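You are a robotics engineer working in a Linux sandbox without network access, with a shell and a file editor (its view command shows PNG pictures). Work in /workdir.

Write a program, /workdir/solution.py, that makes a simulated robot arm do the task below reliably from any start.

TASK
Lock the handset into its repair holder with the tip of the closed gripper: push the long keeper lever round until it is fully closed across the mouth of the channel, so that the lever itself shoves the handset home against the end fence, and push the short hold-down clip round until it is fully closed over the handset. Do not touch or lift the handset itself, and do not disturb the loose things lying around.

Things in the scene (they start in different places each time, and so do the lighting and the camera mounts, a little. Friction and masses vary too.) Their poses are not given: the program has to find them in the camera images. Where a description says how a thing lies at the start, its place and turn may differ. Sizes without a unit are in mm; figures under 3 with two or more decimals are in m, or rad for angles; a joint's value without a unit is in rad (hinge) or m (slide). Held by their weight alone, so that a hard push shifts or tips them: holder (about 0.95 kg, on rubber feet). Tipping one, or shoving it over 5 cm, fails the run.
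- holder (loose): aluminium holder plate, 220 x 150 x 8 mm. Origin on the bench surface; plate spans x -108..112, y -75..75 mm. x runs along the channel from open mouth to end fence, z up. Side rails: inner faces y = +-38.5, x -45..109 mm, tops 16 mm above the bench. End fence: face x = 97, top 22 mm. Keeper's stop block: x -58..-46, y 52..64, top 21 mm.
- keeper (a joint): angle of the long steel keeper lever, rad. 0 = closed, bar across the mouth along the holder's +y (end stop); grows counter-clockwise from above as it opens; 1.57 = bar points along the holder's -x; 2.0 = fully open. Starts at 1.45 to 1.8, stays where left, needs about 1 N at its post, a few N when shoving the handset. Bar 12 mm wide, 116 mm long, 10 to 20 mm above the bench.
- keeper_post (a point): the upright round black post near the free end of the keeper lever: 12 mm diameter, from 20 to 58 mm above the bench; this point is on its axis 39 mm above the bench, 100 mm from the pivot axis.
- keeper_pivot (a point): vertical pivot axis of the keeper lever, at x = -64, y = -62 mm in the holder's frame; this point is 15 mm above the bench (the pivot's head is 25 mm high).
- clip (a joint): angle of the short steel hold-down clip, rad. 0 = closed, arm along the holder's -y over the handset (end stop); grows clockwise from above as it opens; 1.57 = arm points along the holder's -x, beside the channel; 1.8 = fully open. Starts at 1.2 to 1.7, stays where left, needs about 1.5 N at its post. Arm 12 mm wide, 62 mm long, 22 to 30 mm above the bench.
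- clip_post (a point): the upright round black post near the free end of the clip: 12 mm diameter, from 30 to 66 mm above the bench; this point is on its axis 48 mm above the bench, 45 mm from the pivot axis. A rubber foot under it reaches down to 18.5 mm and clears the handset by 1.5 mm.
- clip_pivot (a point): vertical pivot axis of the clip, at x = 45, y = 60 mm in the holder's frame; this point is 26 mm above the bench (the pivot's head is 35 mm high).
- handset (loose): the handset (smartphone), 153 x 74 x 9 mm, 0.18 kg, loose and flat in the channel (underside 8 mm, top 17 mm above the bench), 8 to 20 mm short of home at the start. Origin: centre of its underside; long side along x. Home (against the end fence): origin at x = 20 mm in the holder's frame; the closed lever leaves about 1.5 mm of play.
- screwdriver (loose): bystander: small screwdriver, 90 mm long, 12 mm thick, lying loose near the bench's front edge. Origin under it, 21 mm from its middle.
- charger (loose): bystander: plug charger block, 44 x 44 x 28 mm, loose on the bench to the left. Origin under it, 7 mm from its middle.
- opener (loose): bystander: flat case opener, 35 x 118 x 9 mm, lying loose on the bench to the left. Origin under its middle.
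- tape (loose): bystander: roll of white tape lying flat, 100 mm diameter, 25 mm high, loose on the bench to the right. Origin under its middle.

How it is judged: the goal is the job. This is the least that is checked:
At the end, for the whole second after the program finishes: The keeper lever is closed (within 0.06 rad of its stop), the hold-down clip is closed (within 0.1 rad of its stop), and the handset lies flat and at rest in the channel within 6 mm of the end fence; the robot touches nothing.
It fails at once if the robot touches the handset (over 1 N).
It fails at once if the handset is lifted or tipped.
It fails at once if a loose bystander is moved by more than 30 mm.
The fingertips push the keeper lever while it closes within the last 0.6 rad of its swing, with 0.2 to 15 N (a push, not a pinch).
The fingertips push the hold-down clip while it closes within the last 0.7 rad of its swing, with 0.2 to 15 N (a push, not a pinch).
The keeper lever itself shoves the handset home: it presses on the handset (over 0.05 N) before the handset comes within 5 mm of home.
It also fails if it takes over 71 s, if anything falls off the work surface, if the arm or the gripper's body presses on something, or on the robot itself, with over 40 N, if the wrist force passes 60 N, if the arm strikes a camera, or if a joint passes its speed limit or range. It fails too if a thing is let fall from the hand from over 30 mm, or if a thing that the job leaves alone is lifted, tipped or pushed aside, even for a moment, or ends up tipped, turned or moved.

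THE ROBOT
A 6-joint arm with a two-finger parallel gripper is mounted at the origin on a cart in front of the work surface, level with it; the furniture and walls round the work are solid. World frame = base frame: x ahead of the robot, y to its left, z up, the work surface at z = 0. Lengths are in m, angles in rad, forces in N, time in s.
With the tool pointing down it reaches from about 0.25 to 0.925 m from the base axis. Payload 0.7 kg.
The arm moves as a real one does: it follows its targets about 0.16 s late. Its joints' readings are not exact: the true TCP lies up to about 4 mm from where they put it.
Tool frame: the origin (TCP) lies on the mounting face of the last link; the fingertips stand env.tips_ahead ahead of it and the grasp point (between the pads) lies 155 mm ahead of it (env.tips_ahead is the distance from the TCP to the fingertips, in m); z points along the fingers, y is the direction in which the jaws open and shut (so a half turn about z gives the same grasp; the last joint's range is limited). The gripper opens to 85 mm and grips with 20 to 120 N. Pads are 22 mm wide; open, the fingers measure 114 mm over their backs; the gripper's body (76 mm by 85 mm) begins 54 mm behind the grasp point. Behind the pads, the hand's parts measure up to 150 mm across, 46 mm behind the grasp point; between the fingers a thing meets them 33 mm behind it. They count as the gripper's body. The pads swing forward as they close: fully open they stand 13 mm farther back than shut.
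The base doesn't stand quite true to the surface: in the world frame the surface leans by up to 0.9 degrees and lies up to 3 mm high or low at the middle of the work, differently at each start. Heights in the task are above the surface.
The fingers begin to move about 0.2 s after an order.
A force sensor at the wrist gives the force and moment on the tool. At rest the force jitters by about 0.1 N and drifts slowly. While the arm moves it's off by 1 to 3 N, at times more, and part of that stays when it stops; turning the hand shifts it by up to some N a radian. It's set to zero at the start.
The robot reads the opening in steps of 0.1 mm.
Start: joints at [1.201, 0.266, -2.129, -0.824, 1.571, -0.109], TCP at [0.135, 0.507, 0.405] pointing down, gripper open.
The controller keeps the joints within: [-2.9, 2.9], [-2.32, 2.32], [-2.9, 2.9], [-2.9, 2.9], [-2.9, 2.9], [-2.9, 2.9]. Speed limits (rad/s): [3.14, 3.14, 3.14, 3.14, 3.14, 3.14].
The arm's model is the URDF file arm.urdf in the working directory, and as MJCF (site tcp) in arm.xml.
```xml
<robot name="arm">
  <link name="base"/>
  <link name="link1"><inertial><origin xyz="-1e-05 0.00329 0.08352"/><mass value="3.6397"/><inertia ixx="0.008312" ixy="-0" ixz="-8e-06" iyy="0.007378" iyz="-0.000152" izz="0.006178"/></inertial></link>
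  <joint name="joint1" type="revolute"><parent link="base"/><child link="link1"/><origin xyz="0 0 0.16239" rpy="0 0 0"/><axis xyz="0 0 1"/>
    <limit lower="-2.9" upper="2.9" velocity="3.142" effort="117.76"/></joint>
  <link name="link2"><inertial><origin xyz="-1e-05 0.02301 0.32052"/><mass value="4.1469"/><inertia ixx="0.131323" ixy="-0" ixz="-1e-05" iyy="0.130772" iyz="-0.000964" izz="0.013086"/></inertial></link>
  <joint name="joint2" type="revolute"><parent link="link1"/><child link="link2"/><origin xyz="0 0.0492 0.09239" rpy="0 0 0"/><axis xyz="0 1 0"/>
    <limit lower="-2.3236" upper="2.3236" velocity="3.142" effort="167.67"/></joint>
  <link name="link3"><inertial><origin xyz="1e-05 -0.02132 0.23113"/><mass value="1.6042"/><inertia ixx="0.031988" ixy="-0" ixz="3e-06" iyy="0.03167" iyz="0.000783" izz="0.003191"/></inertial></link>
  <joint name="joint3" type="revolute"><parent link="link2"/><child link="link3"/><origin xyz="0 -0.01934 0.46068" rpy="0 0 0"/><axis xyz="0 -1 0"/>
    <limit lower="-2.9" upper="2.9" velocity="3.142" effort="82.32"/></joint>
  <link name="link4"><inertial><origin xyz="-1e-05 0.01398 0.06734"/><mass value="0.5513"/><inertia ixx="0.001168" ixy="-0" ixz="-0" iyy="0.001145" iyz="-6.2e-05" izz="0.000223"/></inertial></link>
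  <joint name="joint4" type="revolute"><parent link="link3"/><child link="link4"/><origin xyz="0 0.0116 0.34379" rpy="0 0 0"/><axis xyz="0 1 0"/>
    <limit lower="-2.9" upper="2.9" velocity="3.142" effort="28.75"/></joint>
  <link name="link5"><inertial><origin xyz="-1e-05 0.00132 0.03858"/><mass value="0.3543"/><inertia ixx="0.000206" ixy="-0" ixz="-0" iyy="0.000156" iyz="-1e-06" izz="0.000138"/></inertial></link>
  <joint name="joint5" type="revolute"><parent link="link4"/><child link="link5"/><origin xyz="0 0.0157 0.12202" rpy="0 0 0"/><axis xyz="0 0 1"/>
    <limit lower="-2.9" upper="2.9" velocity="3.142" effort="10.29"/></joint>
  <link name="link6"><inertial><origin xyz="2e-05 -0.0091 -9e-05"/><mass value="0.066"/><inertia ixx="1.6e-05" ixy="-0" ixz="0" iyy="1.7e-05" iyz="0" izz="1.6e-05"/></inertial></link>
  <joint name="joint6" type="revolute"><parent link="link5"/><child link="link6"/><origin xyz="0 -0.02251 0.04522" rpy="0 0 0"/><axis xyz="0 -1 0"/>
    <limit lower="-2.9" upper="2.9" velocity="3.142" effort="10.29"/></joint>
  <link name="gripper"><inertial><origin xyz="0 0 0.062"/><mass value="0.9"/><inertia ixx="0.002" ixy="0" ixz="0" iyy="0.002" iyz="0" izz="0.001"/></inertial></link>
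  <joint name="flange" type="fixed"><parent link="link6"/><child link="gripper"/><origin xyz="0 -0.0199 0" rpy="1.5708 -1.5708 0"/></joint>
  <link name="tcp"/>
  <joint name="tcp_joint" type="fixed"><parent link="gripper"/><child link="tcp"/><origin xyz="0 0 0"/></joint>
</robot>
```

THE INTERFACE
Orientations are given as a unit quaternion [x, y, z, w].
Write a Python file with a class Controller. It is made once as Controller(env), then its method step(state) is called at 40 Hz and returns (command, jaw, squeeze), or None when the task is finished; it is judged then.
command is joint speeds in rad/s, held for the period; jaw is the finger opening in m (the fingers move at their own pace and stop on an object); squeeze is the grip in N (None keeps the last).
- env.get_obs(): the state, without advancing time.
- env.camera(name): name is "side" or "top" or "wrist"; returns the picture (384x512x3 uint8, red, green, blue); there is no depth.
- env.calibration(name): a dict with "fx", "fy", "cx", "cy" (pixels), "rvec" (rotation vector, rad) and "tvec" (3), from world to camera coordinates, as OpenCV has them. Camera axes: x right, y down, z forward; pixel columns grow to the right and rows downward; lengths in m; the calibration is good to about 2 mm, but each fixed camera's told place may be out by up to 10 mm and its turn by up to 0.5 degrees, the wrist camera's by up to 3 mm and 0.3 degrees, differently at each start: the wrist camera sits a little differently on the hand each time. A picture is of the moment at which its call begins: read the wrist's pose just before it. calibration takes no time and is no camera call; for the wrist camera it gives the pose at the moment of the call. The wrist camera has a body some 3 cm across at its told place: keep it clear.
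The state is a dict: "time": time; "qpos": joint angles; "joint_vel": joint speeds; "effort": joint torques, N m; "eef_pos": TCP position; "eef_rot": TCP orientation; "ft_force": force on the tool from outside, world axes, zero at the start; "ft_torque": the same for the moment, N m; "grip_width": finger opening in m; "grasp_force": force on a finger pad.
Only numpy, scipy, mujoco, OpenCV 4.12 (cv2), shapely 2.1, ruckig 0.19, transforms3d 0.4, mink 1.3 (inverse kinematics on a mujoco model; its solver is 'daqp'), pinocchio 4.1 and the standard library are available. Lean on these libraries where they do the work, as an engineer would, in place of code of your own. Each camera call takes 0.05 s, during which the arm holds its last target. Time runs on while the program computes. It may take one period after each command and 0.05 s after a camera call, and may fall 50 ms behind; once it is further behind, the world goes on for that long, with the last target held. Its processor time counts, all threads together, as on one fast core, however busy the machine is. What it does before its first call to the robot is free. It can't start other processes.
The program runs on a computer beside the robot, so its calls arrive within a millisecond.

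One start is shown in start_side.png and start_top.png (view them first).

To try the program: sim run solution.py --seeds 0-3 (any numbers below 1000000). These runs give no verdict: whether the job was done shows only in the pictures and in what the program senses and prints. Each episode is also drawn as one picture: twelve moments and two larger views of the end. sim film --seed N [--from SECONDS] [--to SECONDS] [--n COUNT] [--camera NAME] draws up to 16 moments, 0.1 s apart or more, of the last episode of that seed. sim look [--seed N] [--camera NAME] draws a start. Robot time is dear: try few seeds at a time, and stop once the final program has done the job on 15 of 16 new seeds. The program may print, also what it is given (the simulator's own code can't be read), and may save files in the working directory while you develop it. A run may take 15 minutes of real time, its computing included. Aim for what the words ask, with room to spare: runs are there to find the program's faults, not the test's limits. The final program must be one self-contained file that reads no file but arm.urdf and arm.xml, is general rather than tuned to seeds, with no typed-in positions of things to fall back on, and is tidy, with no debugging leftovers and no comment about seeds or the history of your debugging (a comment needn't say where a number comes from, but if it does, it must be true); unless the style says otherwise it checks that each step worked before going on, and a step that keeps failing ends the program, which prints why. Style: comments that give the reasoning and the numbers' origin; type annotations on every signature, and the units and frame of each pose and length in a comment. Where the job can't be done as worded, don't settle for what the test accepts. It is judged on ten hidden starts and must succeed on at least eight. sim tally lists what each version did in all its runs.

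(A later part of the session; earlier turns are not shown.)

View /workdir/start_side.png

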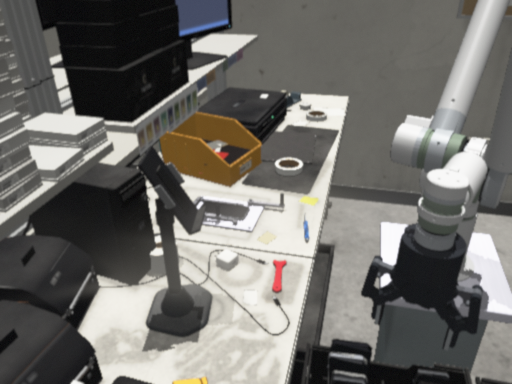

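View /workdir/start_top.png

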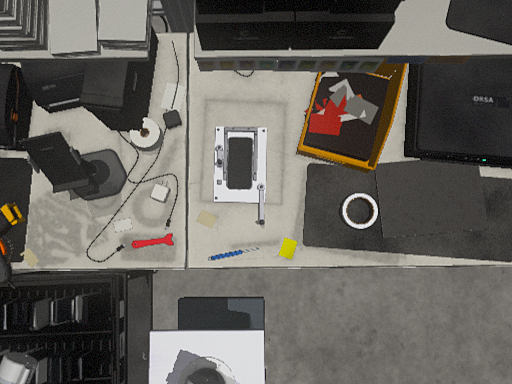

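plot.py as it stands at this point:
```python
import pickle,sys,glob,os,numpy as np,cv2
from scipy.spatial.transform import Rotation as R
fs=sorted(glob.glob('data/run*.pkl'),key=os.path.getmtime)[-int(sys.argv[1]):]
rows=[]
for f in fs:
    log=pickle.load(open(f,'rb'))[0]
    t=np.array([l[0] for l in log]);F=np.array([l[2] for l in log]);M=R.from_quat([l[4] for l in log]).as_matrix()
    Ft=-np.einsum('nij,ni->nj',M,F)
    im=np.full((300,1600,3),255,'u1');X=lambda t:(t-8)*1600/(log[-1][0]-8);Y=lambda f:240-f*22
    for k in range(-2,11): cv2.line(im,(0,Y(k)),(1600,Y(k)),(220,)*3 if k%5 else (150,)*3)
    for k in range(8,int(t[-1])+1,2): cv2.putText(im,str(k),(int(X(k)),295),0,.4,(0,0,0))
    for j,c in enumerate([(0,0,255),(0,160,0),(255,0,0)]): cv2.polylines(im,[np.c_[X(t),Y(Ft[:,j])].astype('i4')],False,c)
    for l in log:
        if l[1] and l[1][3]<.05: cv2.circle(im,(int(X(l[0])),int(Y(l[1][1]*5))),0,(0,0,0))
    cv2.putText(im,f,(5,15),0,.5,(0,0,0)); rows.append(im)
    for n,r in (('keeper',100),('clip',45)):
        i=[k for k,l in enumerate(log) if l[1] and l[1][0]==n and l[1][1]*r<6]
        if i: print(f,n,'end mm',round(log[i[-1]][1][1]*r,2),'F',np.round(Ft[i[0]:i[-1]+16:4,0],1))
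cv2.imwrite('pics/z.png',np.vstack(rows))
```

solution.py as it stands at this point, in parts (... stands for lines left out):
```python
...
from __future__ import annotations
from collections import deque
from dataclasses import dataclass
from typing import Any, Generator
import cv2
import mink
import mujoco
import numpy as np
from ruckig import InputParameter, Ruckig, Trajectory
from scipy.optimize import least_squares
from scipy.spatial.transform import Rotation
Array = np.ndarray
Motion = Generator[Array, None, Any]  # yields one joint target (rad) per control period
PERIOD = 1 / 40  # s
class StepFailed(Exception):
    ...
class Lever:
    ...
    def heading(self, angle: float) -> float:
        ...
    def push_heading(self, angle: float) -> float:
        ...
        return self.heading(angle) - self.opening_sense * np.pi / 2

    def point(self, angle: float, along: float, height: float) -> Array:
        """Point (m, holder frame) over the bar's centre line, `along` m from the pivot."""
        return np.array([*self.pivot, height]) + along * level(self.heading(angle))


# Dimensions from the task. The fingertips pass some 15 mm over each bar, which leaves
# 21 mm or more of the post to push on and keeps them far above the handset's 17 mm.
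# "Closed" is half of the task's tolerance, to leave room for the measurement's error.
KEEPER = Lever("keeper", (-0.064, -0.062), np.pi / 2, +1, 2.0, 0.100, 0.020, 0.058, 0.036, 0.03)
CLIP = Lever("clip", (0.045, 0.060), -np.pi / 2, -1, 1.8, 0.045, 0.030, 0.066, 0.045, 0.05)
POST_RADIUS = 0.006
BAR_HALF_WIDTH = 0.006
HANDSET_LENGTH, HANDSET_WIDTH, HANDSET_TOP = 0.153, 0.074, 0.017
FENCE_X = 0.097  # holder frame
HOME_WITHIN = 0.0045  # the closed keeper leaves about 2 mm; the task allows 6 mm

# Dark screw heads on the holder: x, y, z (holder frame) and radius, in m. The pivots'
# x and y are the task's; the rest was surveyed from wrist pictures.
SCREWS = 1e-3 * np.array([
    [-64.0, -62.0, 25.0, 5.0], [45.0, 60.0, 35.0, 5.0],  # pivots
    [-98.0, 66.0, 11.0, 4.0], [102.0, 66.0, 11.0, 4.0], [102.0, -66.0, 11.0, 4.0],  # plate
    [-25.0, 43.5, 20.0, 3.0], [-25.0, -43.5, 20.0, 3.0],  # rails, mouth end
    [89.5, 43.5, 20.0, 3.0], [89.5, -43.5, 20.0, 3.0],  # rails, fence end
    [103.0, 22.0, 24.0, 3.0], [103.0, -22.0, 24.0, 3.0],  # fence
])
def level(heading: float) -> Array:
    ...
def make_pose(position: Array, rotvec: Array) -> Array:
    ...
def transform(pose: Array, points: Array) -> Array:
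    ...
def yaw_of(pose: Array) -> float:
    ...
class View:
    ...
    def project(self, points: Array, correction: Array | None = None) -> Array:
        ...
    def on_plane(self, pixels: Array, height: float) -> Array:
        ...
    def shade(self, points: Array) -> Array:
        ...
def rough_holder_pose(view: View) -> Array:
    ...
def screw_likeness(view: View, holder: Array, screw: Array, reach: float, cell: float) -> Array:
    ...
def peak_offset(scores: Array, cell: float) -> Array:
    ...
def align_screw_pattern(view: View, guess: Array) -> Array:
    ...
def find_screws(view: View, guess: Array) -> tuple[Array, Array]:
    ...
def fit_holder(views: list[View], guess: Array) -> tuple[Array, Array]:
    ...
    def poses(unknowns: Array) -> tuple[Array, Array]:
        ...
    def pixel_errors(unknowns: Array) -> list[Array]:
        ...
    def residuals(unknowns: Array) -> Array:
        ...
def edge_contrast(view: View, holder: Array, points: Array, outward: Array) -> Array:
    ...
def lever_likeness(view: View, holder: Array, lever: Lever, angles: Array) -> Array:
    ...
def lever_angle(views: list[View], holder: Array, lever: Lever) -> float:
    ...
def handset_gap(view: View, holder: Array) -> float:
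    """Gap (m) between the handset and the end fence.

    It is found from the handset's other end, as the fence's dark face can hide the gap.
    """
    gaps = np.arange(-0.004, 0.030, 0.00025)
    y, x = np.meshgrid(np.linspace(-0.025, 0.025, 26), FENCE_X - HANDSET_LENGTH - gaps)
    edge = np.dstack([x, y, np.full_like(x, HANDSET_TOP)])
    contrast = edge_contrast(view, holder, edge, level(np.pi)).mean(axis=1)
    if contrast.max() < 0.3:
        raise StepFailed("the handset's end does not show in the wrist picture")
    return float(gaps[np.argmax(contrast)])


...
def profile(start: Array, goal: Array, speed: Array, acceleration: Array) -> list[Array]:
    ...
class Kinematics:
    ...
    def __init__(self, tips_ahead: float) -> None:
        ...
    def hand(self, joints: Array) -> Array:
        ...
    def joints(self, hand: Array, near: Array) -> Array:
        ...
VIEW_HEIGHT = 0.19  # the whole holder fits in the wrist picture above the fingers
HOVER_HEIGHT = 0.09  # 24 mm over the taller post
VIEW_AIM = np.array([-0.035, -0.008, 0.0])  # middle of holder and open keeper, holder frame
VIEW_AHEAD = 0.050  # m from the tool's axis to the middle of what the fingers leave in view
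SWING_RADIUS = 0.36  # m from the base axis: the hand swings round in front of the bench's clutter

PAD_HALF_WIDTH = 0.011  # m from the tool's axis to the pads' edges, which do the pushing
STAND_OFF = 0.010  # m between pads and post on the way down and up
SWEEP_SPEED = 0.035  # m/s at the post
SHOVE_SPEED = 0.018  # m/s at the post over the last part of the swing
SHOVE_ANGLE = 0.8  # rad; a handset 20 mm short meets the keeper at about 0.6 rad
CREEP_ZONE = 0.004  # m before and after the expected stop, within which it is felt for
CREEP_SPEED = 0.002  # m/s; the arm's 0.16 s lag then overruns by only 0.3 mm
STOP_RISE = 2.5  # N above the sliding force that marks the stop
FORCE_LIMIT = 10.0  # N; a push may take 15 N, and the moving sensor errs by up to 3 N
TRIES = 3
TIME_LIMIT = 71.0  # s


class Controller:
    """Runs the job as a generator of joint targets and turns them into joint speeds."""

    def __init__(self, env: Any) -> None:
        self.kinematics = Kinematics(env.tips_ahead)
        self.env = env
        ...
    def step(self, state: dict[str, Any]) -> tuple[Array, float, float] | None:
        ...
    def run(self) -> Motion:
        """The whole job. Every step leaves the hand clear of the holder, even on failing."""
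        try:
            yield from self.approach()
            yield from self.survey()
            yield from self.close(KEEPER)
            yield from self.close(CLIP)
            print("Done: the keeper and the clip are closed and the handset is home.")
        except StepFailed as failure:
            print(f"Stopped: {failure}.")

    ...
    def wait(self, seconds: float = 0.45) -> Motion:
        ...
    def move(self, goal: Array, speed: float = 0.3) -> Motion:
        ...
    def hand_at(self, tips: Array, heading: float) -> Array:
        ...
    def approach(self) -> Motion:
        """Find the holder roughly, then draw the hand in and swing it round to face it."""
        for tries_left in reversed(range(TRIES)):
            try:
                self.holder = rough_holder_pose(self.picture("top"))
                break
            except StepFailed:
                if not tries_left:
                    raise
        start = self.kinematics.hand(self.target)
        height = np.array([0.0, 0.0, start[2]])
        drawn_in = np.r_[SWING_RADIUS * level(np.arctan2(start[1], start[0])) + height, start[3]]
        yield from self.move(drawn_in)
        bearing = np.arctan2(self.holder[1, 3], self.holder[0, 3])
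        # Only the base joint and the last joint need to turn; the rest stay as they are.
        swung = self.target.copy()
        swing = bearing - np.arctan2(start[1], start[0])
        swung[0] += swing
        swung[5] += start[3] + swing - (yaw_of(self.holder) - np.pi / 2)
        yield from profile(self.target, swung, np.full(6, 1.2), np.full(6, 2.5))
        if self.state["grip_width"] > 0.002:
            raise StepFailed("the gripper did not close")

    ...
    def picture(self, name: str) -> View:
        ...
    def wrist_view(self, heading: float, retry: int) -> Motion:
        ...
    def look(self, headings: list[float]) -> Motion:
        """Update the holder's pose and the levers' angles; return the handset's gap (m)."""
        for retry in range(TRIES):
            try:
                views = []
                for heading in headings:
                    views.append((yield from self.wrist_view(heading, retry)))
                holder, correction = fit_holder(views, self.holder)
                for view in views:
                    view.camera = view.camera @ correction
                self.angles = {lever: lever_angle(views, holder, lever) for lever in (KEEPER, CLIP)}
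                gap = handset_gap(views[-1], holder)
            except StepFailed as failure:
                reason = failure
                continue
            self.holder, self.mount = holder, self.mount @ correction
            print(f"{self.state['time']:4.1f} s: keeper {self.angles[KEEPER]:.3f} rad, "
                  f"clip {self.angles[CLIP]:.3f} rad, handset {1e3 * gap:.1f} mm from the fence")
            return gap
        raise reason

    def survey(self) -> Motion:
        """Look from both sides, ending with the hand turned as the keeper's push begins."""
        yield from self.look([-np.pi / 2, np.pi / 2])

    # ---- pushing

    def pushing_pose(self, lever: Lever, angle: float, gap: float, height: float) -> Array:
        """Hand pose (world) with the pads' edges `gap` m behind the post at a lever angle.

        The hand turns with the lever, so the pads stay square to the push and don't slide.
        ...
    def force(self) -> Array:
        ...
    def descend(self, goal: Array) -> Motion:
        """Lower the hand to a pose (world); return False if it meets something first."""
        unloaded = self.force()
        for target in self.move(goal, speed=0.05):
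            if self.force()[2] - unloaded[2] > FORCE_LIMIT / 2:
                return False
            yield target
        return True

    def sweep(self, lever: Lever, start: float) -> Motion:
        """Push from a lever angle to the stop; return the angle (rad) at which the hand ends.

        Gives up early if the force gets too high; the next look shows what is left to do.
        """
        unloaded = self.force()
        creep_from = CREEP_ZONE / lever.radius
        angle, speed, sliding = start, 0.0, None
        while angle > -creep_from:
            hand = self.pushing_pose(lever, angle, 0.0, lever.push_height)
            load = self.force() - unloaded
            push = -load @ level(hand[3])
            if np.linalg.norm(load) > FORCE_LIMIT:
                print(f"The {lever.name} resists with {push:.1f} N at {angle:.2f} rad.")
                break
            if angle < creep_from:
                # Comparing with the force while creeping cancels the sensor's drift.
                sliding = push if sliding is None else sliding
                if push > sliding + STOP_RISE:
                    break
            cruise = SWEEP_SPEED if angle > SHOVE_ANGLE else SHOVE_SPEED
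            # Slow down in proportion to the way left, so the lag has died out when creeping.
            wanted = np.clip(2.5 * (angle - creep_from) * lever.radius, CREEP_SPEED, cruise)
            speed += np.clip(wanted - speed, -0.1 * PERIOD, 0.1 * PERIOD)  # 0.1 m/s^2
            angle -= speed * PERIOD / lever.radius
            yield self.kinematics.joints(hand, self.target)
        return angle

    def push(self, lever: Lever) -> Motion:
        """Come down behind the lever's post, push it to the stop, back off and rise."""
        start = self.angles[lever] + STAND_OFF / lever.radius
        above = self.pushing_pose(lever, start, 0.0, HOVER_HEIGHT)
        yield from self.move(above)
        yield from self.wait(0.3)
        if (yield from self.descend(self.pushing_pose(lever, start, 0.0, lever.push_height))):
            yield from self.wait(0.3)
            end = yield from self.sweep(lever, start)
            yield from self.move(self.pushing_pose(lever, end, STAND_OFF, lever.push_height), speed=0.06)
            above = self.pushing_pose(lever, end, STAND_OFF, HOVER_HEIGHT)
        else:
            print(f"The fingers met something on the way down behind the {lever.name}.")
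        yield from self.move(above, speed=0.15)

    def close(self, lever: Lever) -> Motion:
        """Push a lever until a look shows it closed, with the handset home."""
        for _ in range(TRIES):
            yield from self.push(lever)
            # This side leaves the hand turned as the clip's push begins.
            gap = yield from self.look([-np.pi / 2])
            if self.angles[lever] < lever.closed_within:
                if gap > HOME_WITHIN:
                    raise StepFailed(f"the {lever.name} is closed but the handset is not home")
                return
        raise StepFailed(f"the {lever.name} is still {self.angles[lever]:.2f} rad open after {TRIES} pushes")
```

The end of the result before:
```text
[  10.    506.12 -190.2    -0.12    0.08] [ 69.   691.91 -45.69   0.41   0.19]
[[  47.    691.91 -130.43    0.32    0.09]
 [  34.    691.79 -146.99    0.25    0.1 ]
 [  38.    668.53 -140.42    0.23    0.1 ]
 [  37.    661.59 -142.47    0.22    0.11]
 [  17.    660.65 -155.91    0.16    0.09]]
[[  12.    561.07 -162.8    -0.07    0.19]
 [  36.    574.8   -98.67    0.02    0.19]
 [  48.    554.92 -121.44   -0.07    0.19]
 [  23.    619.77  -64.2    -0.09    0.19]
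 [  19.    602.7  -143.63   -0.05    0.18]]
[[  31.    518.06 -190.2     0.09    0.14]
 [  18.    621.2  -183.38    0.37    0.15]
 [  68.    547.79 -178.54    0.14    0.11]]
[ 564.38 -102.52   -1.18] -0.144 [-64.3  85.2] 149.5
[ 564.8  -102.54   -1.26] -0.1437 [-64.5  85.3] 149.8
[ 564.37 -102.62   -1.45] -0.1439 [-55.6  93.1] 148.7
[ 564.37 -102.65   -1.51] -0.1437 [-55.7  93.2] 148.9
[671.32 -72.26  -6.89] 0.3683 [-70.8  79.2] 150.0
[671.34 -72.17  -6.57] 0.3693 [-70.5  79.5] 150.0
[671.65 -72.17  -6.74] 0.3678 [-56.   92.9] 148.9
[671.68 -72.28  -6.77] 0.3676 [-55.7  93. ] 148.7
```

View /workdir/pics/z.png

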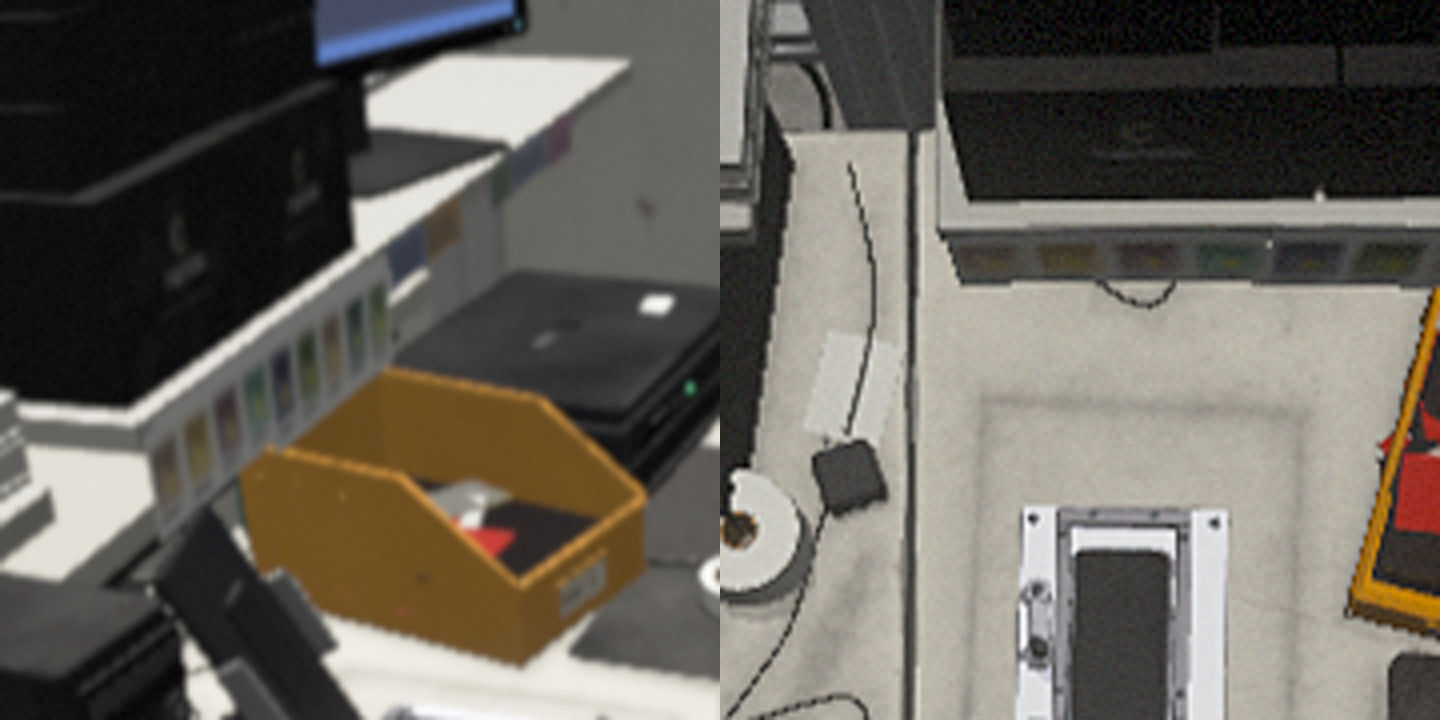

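```bash
cd /workdir; cat >> g.py <<'E'
print('shelf',tri((195,57),(133.7,122.5)),tri((200,70),(140,155)))
E
python3 g.py | tail -1
python3 - <<'E'
s=open('solution.py').read()
def r(a,b):
    global s
    assert s.count(a)==1,a
    s=s.replace(a,b)
r('''# Dimensions from the task. The fingertips pass some 15 mm over each bar, which leaves
# 21 mm or more of the post to push on and keeps them far above the handset's 17 mm.
# "Closed" is half of the task's tolerance, to leave room for the measurement's error.
KEEPER = Lever("keeper", (-0.064, -0.062), np.pi / 2, +1, 2.0, 0.100, 0.020, 0.058, 0.036, 0.03)
CLIP = Lever("clip", (0.045, 0.060), -np.pi / 2, -1, 1.8, 0.045, 0.030, 0.066, 0.045, 0.05)
POST_RADIUS = 0.006
''','''# Dimensions from the task. The fingertips pass some 15 mm over each bar, which leaves
# 21 mm or more of the post to push on and keeps them far above the handset's 17 mm.
# "Closed" is 2 mm at the post: two pixels, and less than half of the task's tolerance.
KEEPER = Lever("keeper", pivot=(-0.064, -0.062), closed_heading=np.pi / 2, opening_sense=+1,
               fully_open=2.0, radius=0.100, bar_top=0.020, post_top=0.058,
               push_height=0.036, closed_within=0.02)
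CLIP = Lever("clip", pivot=(0.045, 0.060), closed_heading=-np.pi / 2, opening_sense=-1,
             fully_open=1.8, radius=0.045, bar_top=0.030, post_top=0.066,
             push_height=0.045, closed_within=0.045)

# Lengths in m; heights over the bench.
POST_RADIUS = 0.006
''')
r('''FENCE_X = 0.097''','''HANDSET_RIM = 0.0015  # round the dark screen, which measures 150 mm in wrist pictures
FENCE_X = 0.097''')
r("FENCE_X - HANDSET_LENGTH - gaps","FENCE_X - gaps - HANDSET_LENGTH + HANDSET_RIM")
r("x and y are the task's; the rest was surveyed from wrist pictures.","places are the task's; the rest was surveyed from wrist pictures.")
r("TRIES = 3\nTIME_LIMIT = 71.0  # s\n","TRIES = 3  # of a look or a push; the job takes about 42 s of the 71 s without repeats\n")
r("STOP_RISE = 2.5  # N above the sliding force that marks the stop\n","STOP_RISE = 2.5  # N above the sliding force that marks the stop; well short of shifting the holder\nFIRMER = 1.0  # N more on each repeat, in case a stiff spot was taken for the stop\n")
r("STAND_OFF = 0.010  # m between pads and post on the way down and up\n","STAND_OFF = 0.010  # m between pads and post on the way down and up\nDESCENT_SPEED = 0.03  # m/s\n")
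r("self.move(goal, speed=0.05)","self.move(goal, DESCENT_SPEED)")
r('''"""The whole job. Every step leaves the hand clear of the holder, even on failing."""''','''"""The whole job; it ends with the hand high over the holder, where it last looked."""''')
r('''            yield from self.survey()
            yield from self.close(KEEPER)
            yield from self.close(CLIP)
''','''            # In this order the hand ends up turned as the keeper's push begins.
            yield from self.look([-np.pi / 2, np.pi / 2])
            yield from self.close([KEEPER])
            yield from self.close([KEEPER, CLIP])
''')
r('''    def survey(self) -> Motion:
        """Look from both sides, ending with the hand turned as the keeper's push begins."""
        yield from self.look([-np.pi / 2, np.pi / 2])

''','')
r('''    def sweep(self, lever: Lever, start: float) -> Motion:
        """Push from a lever angle to the stop; return the angle (rad) at which the hand ends.

        Gives up early if the force gets too high; the next look shows what is left to do.''','''    def sweep(self, lever: Lever, start: float, stop_rise: float) -> Motion:
        """Push from a lever angle to the stop; return the angle (rad) at which the hand ends.

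        The stop shows as a rise in force of `stop_rise` N. The push is given up early if
        the force gets too high; the next look then shows what is left to do.''')
r("angle, speed, sliding = start, 0.0, None","angle, speed, creep_pushes = start, 0.0, []")
r('''                # Comparing with the force while creeping cancels the sensor's drift.
                sliding = push if sliding is None else sliding
                if push > sliding + STOP_RISE:''','''                # Comparing with the usual force while creeping cancels the sensor's drift.
                creep_pushes.append(push)
                if push > np.median(creep_pushes) + stop_rise:''')
r("def push(self, lever: Lever) -> Motion:","def push(self, lever: Lever, stop_rise: float) -> Motion:")
r("self.sweep(lever, start)","self.sweep(lever, start, stop_rise)")
a=s.index("    def close(self")
s=s[:a]+'''    def first_open(self, levers: list[Lever]) -> Lever | None:
        """The first of these levers that was not closed when last seen."""
        return next((lever for lever in levers if self.angles[lever] > lever.closed_within), None)

    def close(self, levers: list[Lever]) -> Motion:
        """Push until one look shows all these levers closed and the handset home."""
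        for retry in range(TRIES):
            lever = self.first_open(levers)
            if lever is not None:
                yield from self.push(lever, STOP_RISE + FIRMER * retry)
            # This side leaves the hand turned as the clip's push begins.
            gap = yield from self.look([-np.pi / 2])
            if self.first_open(levers) is None and gap < HOME_WITHIN:
                return
        lever = self.first_open(levers)
        if lever is None:
            raise StepFailed(f"the keeper is closed but the handset is {1e3 * gap:.1f} mm from the fence")
        raise StepFailed(f"the {lever.name} is still {self.angles[lever]:.2f} rad open after {TRIES} tries")
'''
r('''        """Update the holder's pose and the levers' angles; return the handset's gap (m)."""''','''        """Update the holder's pose and the levers' angles; return the handset's gap (m).

        One wrist view is taken at each heading of the tool's x (rad, holder frame).
        """''')
r('''        height = np.array([0.0, 0.0, start[2]])
        drawn_in = np.r_[SWING_RADIUS * level(np.arctan2(start[1], start[0])) + height, start[3]]
        yield from self.move(drawn_in)
        bearing = np.arctan2(self.holder[1, 3], self.holder[0, 3])
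        # Only the base joint and the last joint need to turn; the rest stay as they are.
        swung = self.target.copy()
        swing = bearing - np.arctan2(start[1], start[0])
''','''        bearing = np.arctan2(start[1], start[0])
        yield from self.move(np.r_[SWING_RADIUS * level(bearing)[:2], start[2:]])
        # The base joint swings while the last joint, which counts the other way, turns the
        # hand for the first view. Both keep well below their 3.14 rad/s.
        swung = self.target.copy()
        swing = np.arctan2(self.holder[1, 3], self.holder[0, 3]) - bearing
''')
open('solution.py','w').write(s)
E
cat solution.py tail.txt > dev.py; sim run dev.py --seeds 47,31,23,18; python3 plot.py 4 | grep -o '.*end mm [-0-9.]*'
```

View /workdir/pics/z.png

```text
shelf [0.8146 0.0156 0.3122] [0.8155 0.0137 0.2176]
seed 47: ran (40.38 s, 0.35 s of it while the program computed)
  peaks (forces smoothed over 0.04 s; joint_speed as a share of its limit): {'wrist_N': 5.05, 'joint_speed': 0.55}
  printed:
     7.8 s: keeper 1.786 rad, clip 1.438 rad, handset 14.0 mm from the fence
    25.8 s: keeper 0.006 rad, clip 1.442 rad, handset 1.5 mm from the fence
    38.9 s: keeper 0.006 rad, clip -0.006 rad, handset 1.3 mm from the fence
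    Done: the keeper and the clip are closed and the handset is home.
    data/run_0.689_-0.098.pkl
seed 31: ran (39.51 s, 0.33 s of it while the program computed)
  peaks (forces smoothed over 0.04 s; joint_speed as a share of its limit): {'wrist_N': 5.9, 'joint_speed': 0.55}
  printed:
     7.5 s: keeper 1.798 rad, clip 1.350 rad, handset 11.5 mm from the fence
    25.3 s: keeper 0.010 rad, clip 1.362 rad, handset 1.3 mm from the fence
    38.1 s: keeper 0.010 rad, clip -0.006 rad, handset 1.0 mm from the fence
    Done: the keeper and the clip are closed and the handset is home.
    data/run_0.520_-0.170.pkl
seed 23: ran (39.78 s, 0.33 s of it while the program computed)
  peaks (forces smoothed over 0.04 s; joint_speed as a share of its limit): {'wrist_N': 7.72, 'joint_speed': 0.55}
  printed:
     7.7 s: keeper 1.690 rad, clip 1.426 rad, handset 12.0 mm from the fence
    25.4 s: keeper 0.006 rad, clip 1.418 rad, handset 1.0 mm from the fence
    38.4 s: keeper 0.006 rad, clip 0.002 rad, handset 1.3 mm from the fence
    Done: the keeper and the clip are closed and the handset is home.
    data/run_0.615_-0.061.pkl
seed 18: ran (39.42 s, 0.34 s of it while the program computed)
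  peaks (forces smoothed over 0.04 s; joint_speed as a share of its limit): {'wrist_N': 6.3, 'joint_speed': 0.54}
  printed:
     7.7 s: keeper 1.750 rad, clip 1.270 rad, handset 15.3 mm from the fence
    25.2 s: keeper 0.006 rad, clip 1.278 rad, handset 1.3 mm from the fence
    38.0 s: keeper 0.006 rad, clip 0.002 rad, handset 1.5 mm from the fence
    Done: the keeper and the clip are closed and the handset is home.
    data/run_0.630_-0.147.pkl
seed 18 drawn, picture: /workdir/pics/film_9_18.png
seed 23 drawn, picture: /workdir/pics/film_9_23.png
seed 31 drawn, picture: /workdir/pics/film_9_31.png
seed 47 drawn, picture: /workdir/pics/film_9_47.png
4 run
data/run_0.615_-0.061.pkl keeper end mm -0.23
data/run_0.615_-0.061.pkl clip end mm -0.21
data/run_0.630_-0.147.pkl keeper end mm 0.31
data/run_0.630_-0.147.pkl clip end mm -0.28
data/run_0.689_-0.098.pkl keeper end mm -0.48
data/run_0.689_-0.098.pkl clip end mm -0.48
data/run_0.520_-0.170.pkl keeper end mm 0.21
data/run_0.520_-0.170.pkl clip end mm -0.05
```

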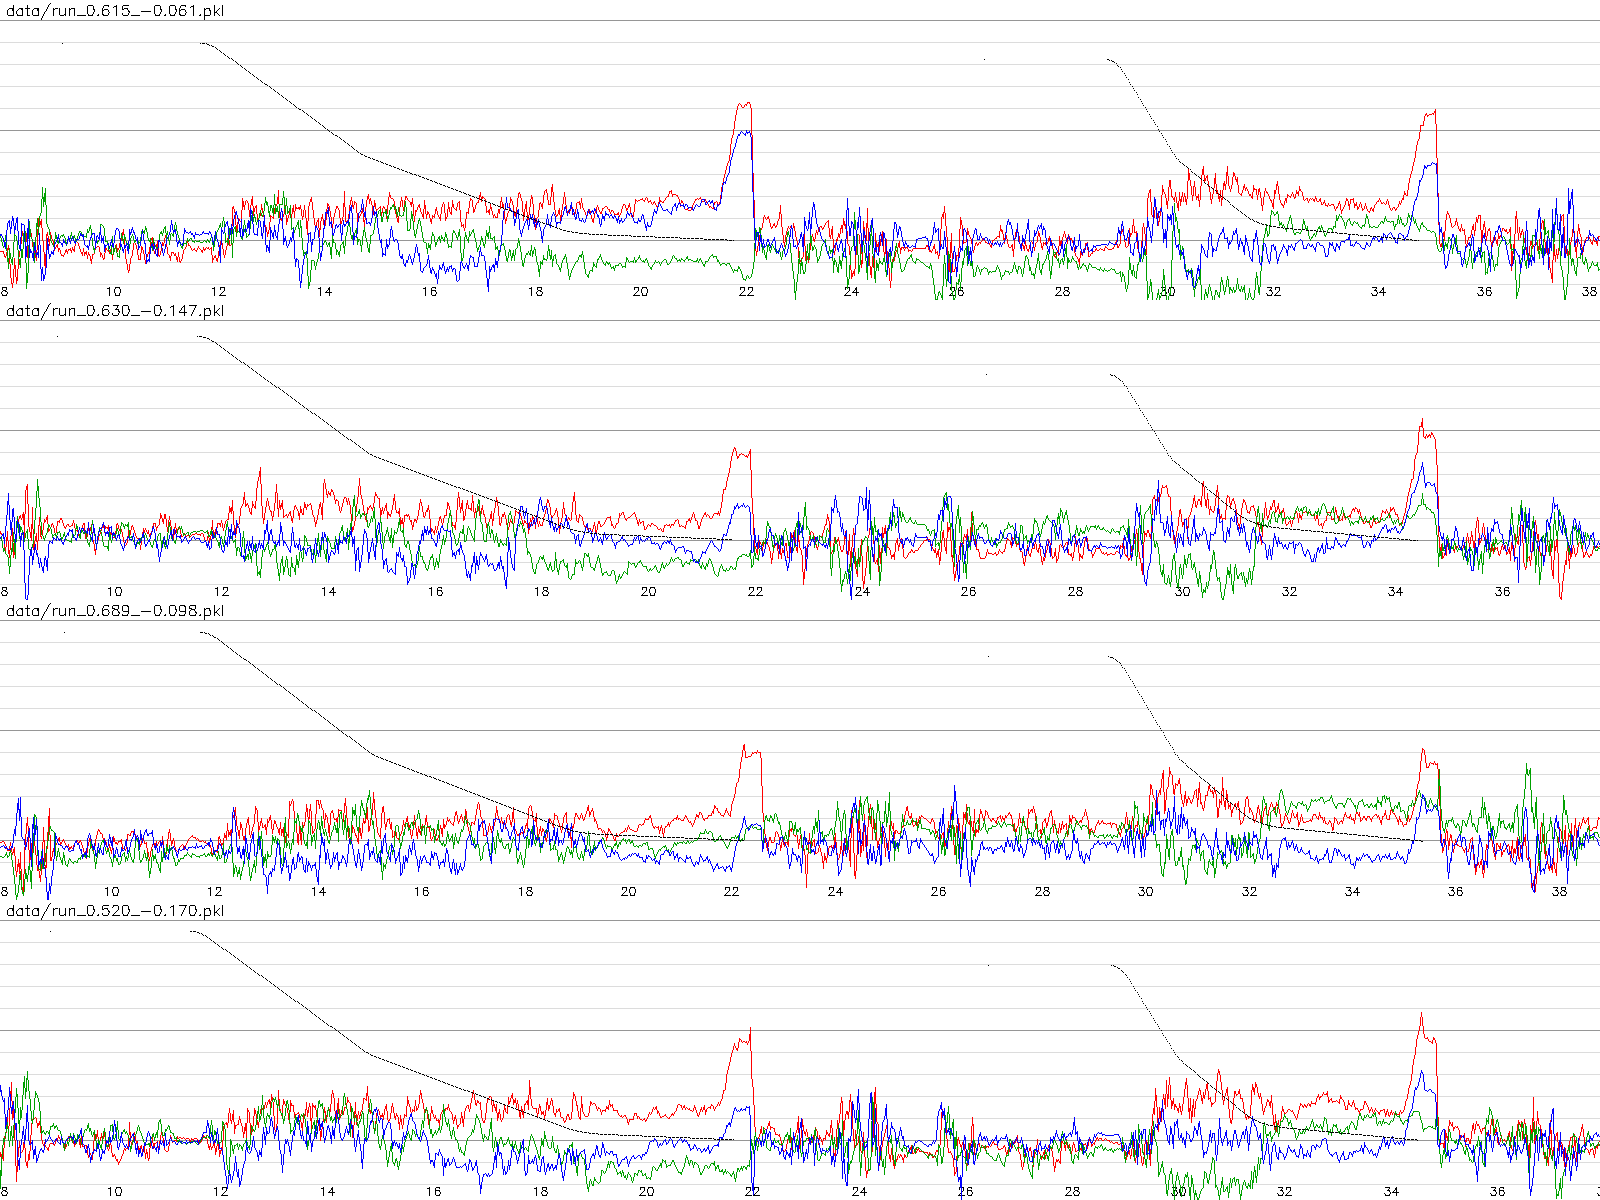

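```bash
cd /workdir; python3 - <<'E'
s=open('solution.py').read()
def r(a,b,n=1):
    global s
    assert s.count(a)==n,a
    s=s.replace(a,b)
r("STAND_OFF = 0.010  # m between pads and post on the way down and up\n","STAND_OFF = 0.010  # m between pads and post on the way down\nBACK_OFF = 0.025  # m before rising; also draws the wrist camera away from the shelf behind\n")
r("lever, end, STAND_OFF","lever, end, BACK_OFF",2)
r("about 42 s","about 40 s")
r("STOP_RISE = 2.5  # N above the sliding force that marks the stop; well short of shifting the holder","STOP_RISE = 2.5  # N above the sliding force that marks the stop; too little to shift the holder")
r("CREEP_SPEED = 0.002  # m/s; the arm's 0.16 s lag then overruns by only 0.3 mm","CREEP_SPEED = 0.002  # m/s; with its 0.16 s lag the arm then overruns by only 0.3 mm")
open('solution.py','w').write(s)
E
sed -n '/^# -* the job/,$p' solution.py; sim run solution.py --seeds 1000-1003
```

```text
# ------------------------------------------------------------------------------- the job

# Fingertip heights, in m over the bench.
VIEW_HEIGHT = 0.19  # the whole holder fits in the wrist picture above the fingers
HOVER_HEIGHT = 0.09  # 24 mm over the taller post
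VIEW_AIM = np.array([-0.035, -0.008, 0.0])  # middle of holder and open keeper, holder frame
VIEW_AHEAD = 0.050  # m from the tool's axis to the middle of what the fingers leave in view
SWING_RADIUS = 0.36  # m from the base axis: the hand swings round in front of the bench's clutter

PAD_HALF_WIDTH = 0.011  # m from the tool's axis to the pads' edges, which do the pushing
STAND_OFF = 0.010  # m between pads and post on the way down
BACK_OFF = 0.025  # m before rising; also draws the wrist camera away from the shelf behind
DESCENT_SPEED = 0.03  # m/s
SWEEP_SPEED = 0.035  # m/s at the post
SHOVE_SPEED = 0.018  # m/s at the post over the last part of the swing
SHOVE_ANGLE = 0.8  # rad; a handset 20 mm short meets the keeper at about 0.6 rad
CREEP_ZONE = 0.004  # m before and after the expected stop, within which it is felt for
CREEP_SPEED = 0.002  # m/s; with its 0.16 s lag the arm then overruns by only 0.3 mm
STOP_RISE = 2.5  # N above the sliding force that marks the stop; too little to shift the holder
FIRMER = 1.0  # N more on each repeat, in case a stiff spot was taken for the stop
FORCE_LIMIT = 10.0  # N; a push may take 15 N, and the moving sensor errs by up to 3 N
TRIES = 3  # of a look or a push; the job takes about 40 s of the 71 s without repeats


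class Controller:
    """Runs the job as a generator of joint targets and turns them into joint speeds."""

    def __init__(self, env: Any) -> None:
        self.kinematics = Kinematics(env.tips_ahead)
        self.env = env
        self.state: dict[str, Any] = env.get_obs()
        self.target: Array = np.array(self.state["qpos"])  # joint angles last ordered
        self.forces: deque[Array] = deque(maxlen=3)  # latest wrist forces, N, world frame
        self.holder: Array = np.eye(4)  # the holder's pose, once seen
        self.mount: Array = np.eye(4)  # true wrist camera pose in its told frame
        self.angles: dict[Lever, float] = {}  # the levers' angles as last seen
        self.job: Motion = self.run()

    def step(self, state: dict[str, Any]) -> tuple[Array, float, float] | None:
        """One control period: joint speeds (rad/s), jaw (m; always shut) and squeeze (N)."""
        self.state = state
        self.forces.append(np.array(state["ft_force"]))
        target = next(self.job, None)
        if target is None:
            return None
        speeds = (target - self.target) / PERIOD
        self.target = target
        return speeds, 0.0, 40.0

    def run(self) -> Motion:
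        """The whole job; it ends with the hand high over the holder, where it last looked."""
        try:
            yield from self.approach()
            # In this order the hand ends up turned as the keeper's push begins.
            yield from self.look([-np.pi / 2, np.pi / 2])
            yield from self.close([KEEPER])
            yield from self.close([KEEPER, CLIP])
            print("Done: the keeper and the clip are closed and the handset is home.")
        except StepFailed as failure:
            print(f"Stopped: {failure}.")

    # ---- moving

    def wait(self, seconds: float = 0.45) -> Motion:
        """Hold still; by default until the lagging arm has come to rest."""
        for _ in range(round(seconds / PERIOD)):
            yield self.target

    def move(self, goal: Array, speed: float = 0.3) -> Motion:
        """Move straight to a hand pose (world frame) at up to `speed` m/s along each axis."""
        limits = np.array([speed, speed, speed, 1.7])  # the turn: about half the joint's limit
        for hand in profile(self.kinematics.hand(self.target), goal, limits, 2.5 * limits):
            yield self.kinematics.joints(hand, self.target)

    def hand_at(self, tips: Array, heading: float) -> Array:
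        """Hand pose in the world, from fingertips (m) and heading (rad) in the holder frame."""
        return np.r_[transform(self.holder, tips), yaw_of(self.holder) + heading]

    def approach(self) -> Motion:
        """Find the holder roughly, then draw the hand in and swing it round to face it."""
        for tries_left in reversed(range(TRIES)):
            try:
                self.holder = rough_holder_pose(self.picture("top"))
                break
            except StepFailed:
                if not tries_left:
                    raise
        start = self.kinematics.hand(self.target)
        bearing = np.arctan2(start[1], start[0])
        yield from self.move(np.r_[SWING_RADIUS * level(bearing)[:2], start[2:]])
        # The base joint swings while the last joint, which counts the other way, turns the
        # hand for the first view. Both keep well below their 3.14 rad/s.
        swung = self.target.copy()
        swing = np.arctan2(self.holder[1, 3], self.holder[0, 3]) - bearing
        swung[0] += swing
        swung[5] += start[3] + swing - (yaw_of(self.holder) - np.pi / 2)
        yield from profile(self.target, swung, np.full(6, 1.2), np.full(6, 2.5))
        if self.state["grip_width"] > 0.002:
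            raise StepFailed("the gripper did not close")

    # ---- looking

    def picture(self, name: str) -> View:
        """Take a picture with a camera, as its calibration places it."""
        told = self.env.calibration(name)
        grey = cv2.cvtColor(self.env.camera(name), cv2.COLOR_RGB2GRAY).astype(np.float32)
        camera = np.linalg.inv(make_pose(np.ravel(told["tvec"]), np.ravel(told["rvec"])))
        return View(grey, np.array([told["fx"], told["fy"]]), np.array([told["cx"], told["cy"]]), camera)

    def wrist_view(self, heading: float, retry: int) -> Motion:
        """Return a wrist view of the holder with the tool's x at `heading` (holder frame).

        Each retry looks from a little higher and aside, which moves shadows and glare.
        """
        tips = VIEW_AIM - VIEW_AHEAD * level(heading) + [0.015 * retry, 0.0, VIEW_HEIGHT + 0.015 * retry]
        yield from self.move(self.hand_at(tips, heading))
        yield from self.wait()
        view = self.picture("wrist")
        view.camera = view.camera @ self.mount
        return view

    def look(self, headings: list[float]) -> Motion:
        """Update the holder's pose and the levers' angles; return the handset's gap (m).

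        One wrist view is taken at each heading of the tool's x (rad, holder frame).
        """
        for retry in range(TRIES):
            try:
                views = []
                for heading in headings:
                    views.append((yield from self.wrist_view(heading, retry)))
                holder, correction = fit_holder(views, self.holder)
                for view in views:
                    view.camera = view.camera @ correction
                self.angles = {lever: lever_angle(views, holder, lever) for lever in (KEEPER, CLIP)}
                gap = handset_gap(views[-1], holder)
            except StepFailed as failure:
                reason = failure
                continue
            self.holder, self.mount = holder, self.mount @ correction
            print(f"{self.state['time']:4.1f} s: keeper {self.angles[KEEPER]:.3f} rad, "
                  f"clip {self.angles[CLIP]:.3f} rad, handset {1e3 * gap:.1f} mm from the fence")
            return gap
        raise reason

    # ---- pushing

    def pushing_pose(self, lever: Lever, angle: float, gap: float, height: float) -> Array:
        """Hand pose (world) with the pads' edges `gap` m behind the post at a lever angle.

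        The hand turns with the lever, so the pads stay square to the push and don't slide.
        """
        heading = lever.push_heading(angle)
        behind = POST_RADIUS + PAD_HALF_WIDTH + gap
        return self.hand_at(lever.point(angle, lever.radius, height) - behind * level(heading), heading)

    def force(self) -> Array:
        """Wrist force (N, world frame), averaged over the last three periods."""
        return np.mean(self.forces, axis=0)

    def descend(self, goal: Array) -> Motion:
        """Lower the hand to a pose (world); return False if it meets something first."""
        unloaded = self.force()
        for target in self.move(goal, DESCENT_SPEED):
            if self.force()[2] - unloaded[2] > FORCE_LIMIT / 2:
                return False
            yield target
        return True

    def sweep(self, lever: Lever, start: float, stop_rise: float) -> Motion:
        """Push from a lever angle to the stop; return the angle (rad) at which the hand ends.

        The stop shows as a rise in force of `stop_rise` N. The push is given up early if
        the force gets too high; the next look then shows what is left to do.
        """
        unloaded = self.force()
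        creep_from = CREEP_ZONE / lever.radius
        angle, speed, creep_pushes = start, 0.0, []
        while angle > -creep_from:
            hand = self.pushing_pose(lever, angle, 0.0, lever.push_height)
            load = self.force() - unloaded
            push = -load @ level(hand[3])
            if np.linalg.norm(load) > FORCE_LIMIT:
                print(f"The {lever.name} resists with {push:.1f} N at {angle:.2f} rad.")
                break
            if angle < creep_from:
                # Comparing with the usual force while creeping cancels the sensor's drift.
                creep_pushes.append(push)
                if push > np.median(creep_pushes) + stop_rise:
                    break
            cruise = SWEEP_SPEED if angle > SHOVE_ANGLE else SHOVE_SPEED
            # Slow down in proportion to the way left, so the lag has died out when creeping.
            wanted = np.clip(2.5 * (angle - creep_from) * lever.radius, CREEP_SPEED, cruise)
            speed += np.clip(wanted - speed, -0.1 * PERIOD, 0.1 * PERIOD)  # 0.1 m/s^2
            angle -= speed * PERIOD / lever.radius
            yield self.kinematics.joints(hand, self.target)
        return angle

    def push(self, lever: Lever, stop_rise: float) -> Motion:
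        """Come down behind the lever's post, push it to the stop, back off and rise."""
        start = self.angles[lever] + STAND_OFF / lever.radius
        above = self.pushing_pose(lever, start, 0.0, HOVER_HEIGHT)
        yield from self.move(above)
        yield from self.wait(0.3)
        if (yield from self.descend(self.pushing_pose(lever, start, 0.0, lever.push_height))):
            yield from self.wait(0.3)
            end = yield from self.sweep(lever, start, stop_rise)
            yield from self.move(self.pushing_pose(lever, end, BACK_OFF, lever.push_height), speed=0.06)
            above = self.pushing_pose(lever, end, BACK_OFF, HOVER_HEIGHT)
        else:
            print(f"The fingers met something on the way down behind the {lever.name}.")
        yield from self.move(above, speed=0.15)

    def first_open(self, levers: list[Lever]) -> Lever | None:
        """The first of these levers that was not closed when last seen."""
        return next((lever for lever in levers if self.angles[lever] > lever.closed_within), None)

    def close(self, levers: list[Lever]) -> Motion:
        """Push until one look shows all these levers closed and the handset home."""
        for retry in range(TRIES):
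            lever = self.first_open(levers)
            if lever is not None:
                yield from self.push(lever, STOP_RISE + FIRMER * retry)
            # This side leaves the hand turned as the clip's push begins.
            gap = yield from self.look([-np.pi / 2])
            if self.first_open(levers) is None and gap < HOME_WITHIN:
                return
        lever = self.first_open(levers)
        if lever is None:
            raise StepFailed(f"the keeper is closed but the handset is {1e3 * gap:.1f} mm from the fence")
        raise StepFailed(f"the {lever.name} is still {self.angles[lever]:.2f} rad open after {TRIES} tries")
seed 1000: ran (40.56 s, 0.31 s of it while the program computed)
  peaks (forces smoothed over 0.04 s; joint_speed as a share of its limit): {'wrist_N': 7.75, 'joint_speed': 0.55}
  printed:
     7.7 s: keeper 1.606 rad, clip 1.618 rad, handset 10.3 mm from the fence
    25.5 s: keeper 0.006 rad, clip 1.570 rad, handset 1.3 mm from the fence
    39.1 s: keeper 0.006 rad, clip -0.006 rad, handset 1.5 mm from the fence
    Done: the keeper and the clip are closed and the handset is home.
seed 1001: ran (40.75 s, 0.33 s of it while the program computed)
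  peaks (forces smoothed over 0.04 s; joint_speed as a share of its limit): {'wrist_N': 7.05, 'joint_speed': 0.55}
  printed:
     7.7 s: keeper 1.618 rad, clip 1.646 rad, handset 14.0 mm from the fence
    25.6 s: keeper 0.006 rad, clip 1.646 rad, handset 1.0 mm from the fence
    39.3 s: keeper 0.006 rad, clip -0.010 rad, handset 1.0 mm from the fence
    Done: the keeper and the clip are closed and the handset is home.
seed 1002: ran (40.32 s, 0.32 s of it while the program computed)
  peaks (forces smoothed over 0.04 s; joint_speed as a share of its limit): {'wrist_N': 5.54, 'joint_speed': 0.55}
  printed:
     7.6 s: keeper 1.566 rad, clip 1.534 rad, handset 16.3 mm from the fence
    25.1 s: keeper 0.002 rad, clip 1.534 rad, handset 1.0 mm from the fence
    38.9 s: keeper 0.002 rad, clip -0.038 rad, handset 1.3 mm from the fence
    Done: the keeper and the clip are closed and the handset is home.
seed 1003: ran (40.83 s, 0.31 s of it while the program computed)
  peaks (forces smoothed over 0.04 s; joint_speed as a share of its limit): {'wrist_N': 5.87, 'joint_speed': 0.55}
  printed:
     7.5 s: keeper 1.786 rad, clip 1.566 rad, handset 10.8 mm from the fence
    25.7 s: keeper 0.006 rad, clip 1.558 rad, handset 1.5 mm from the fence
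    39.4 s: keeper 0.006 rad, clip -0.002 rad, handset 1.3 mm from the fence
    Done: the keeper and the clip are closed and the handset is home.
seed 1000 drawn, picture: /workdir/pics/film_13_1000.png
seed 1001 drawn, picture: /workdir/pics/film_13_1001.png
seed 1002 drawn, picture: /workdir/pics/film_13_1002.png
seed 1003 drawn, picture: /workdir/pics/film_13_1003.png
4 run
```

View /workdir/pics/film_13_1002.png

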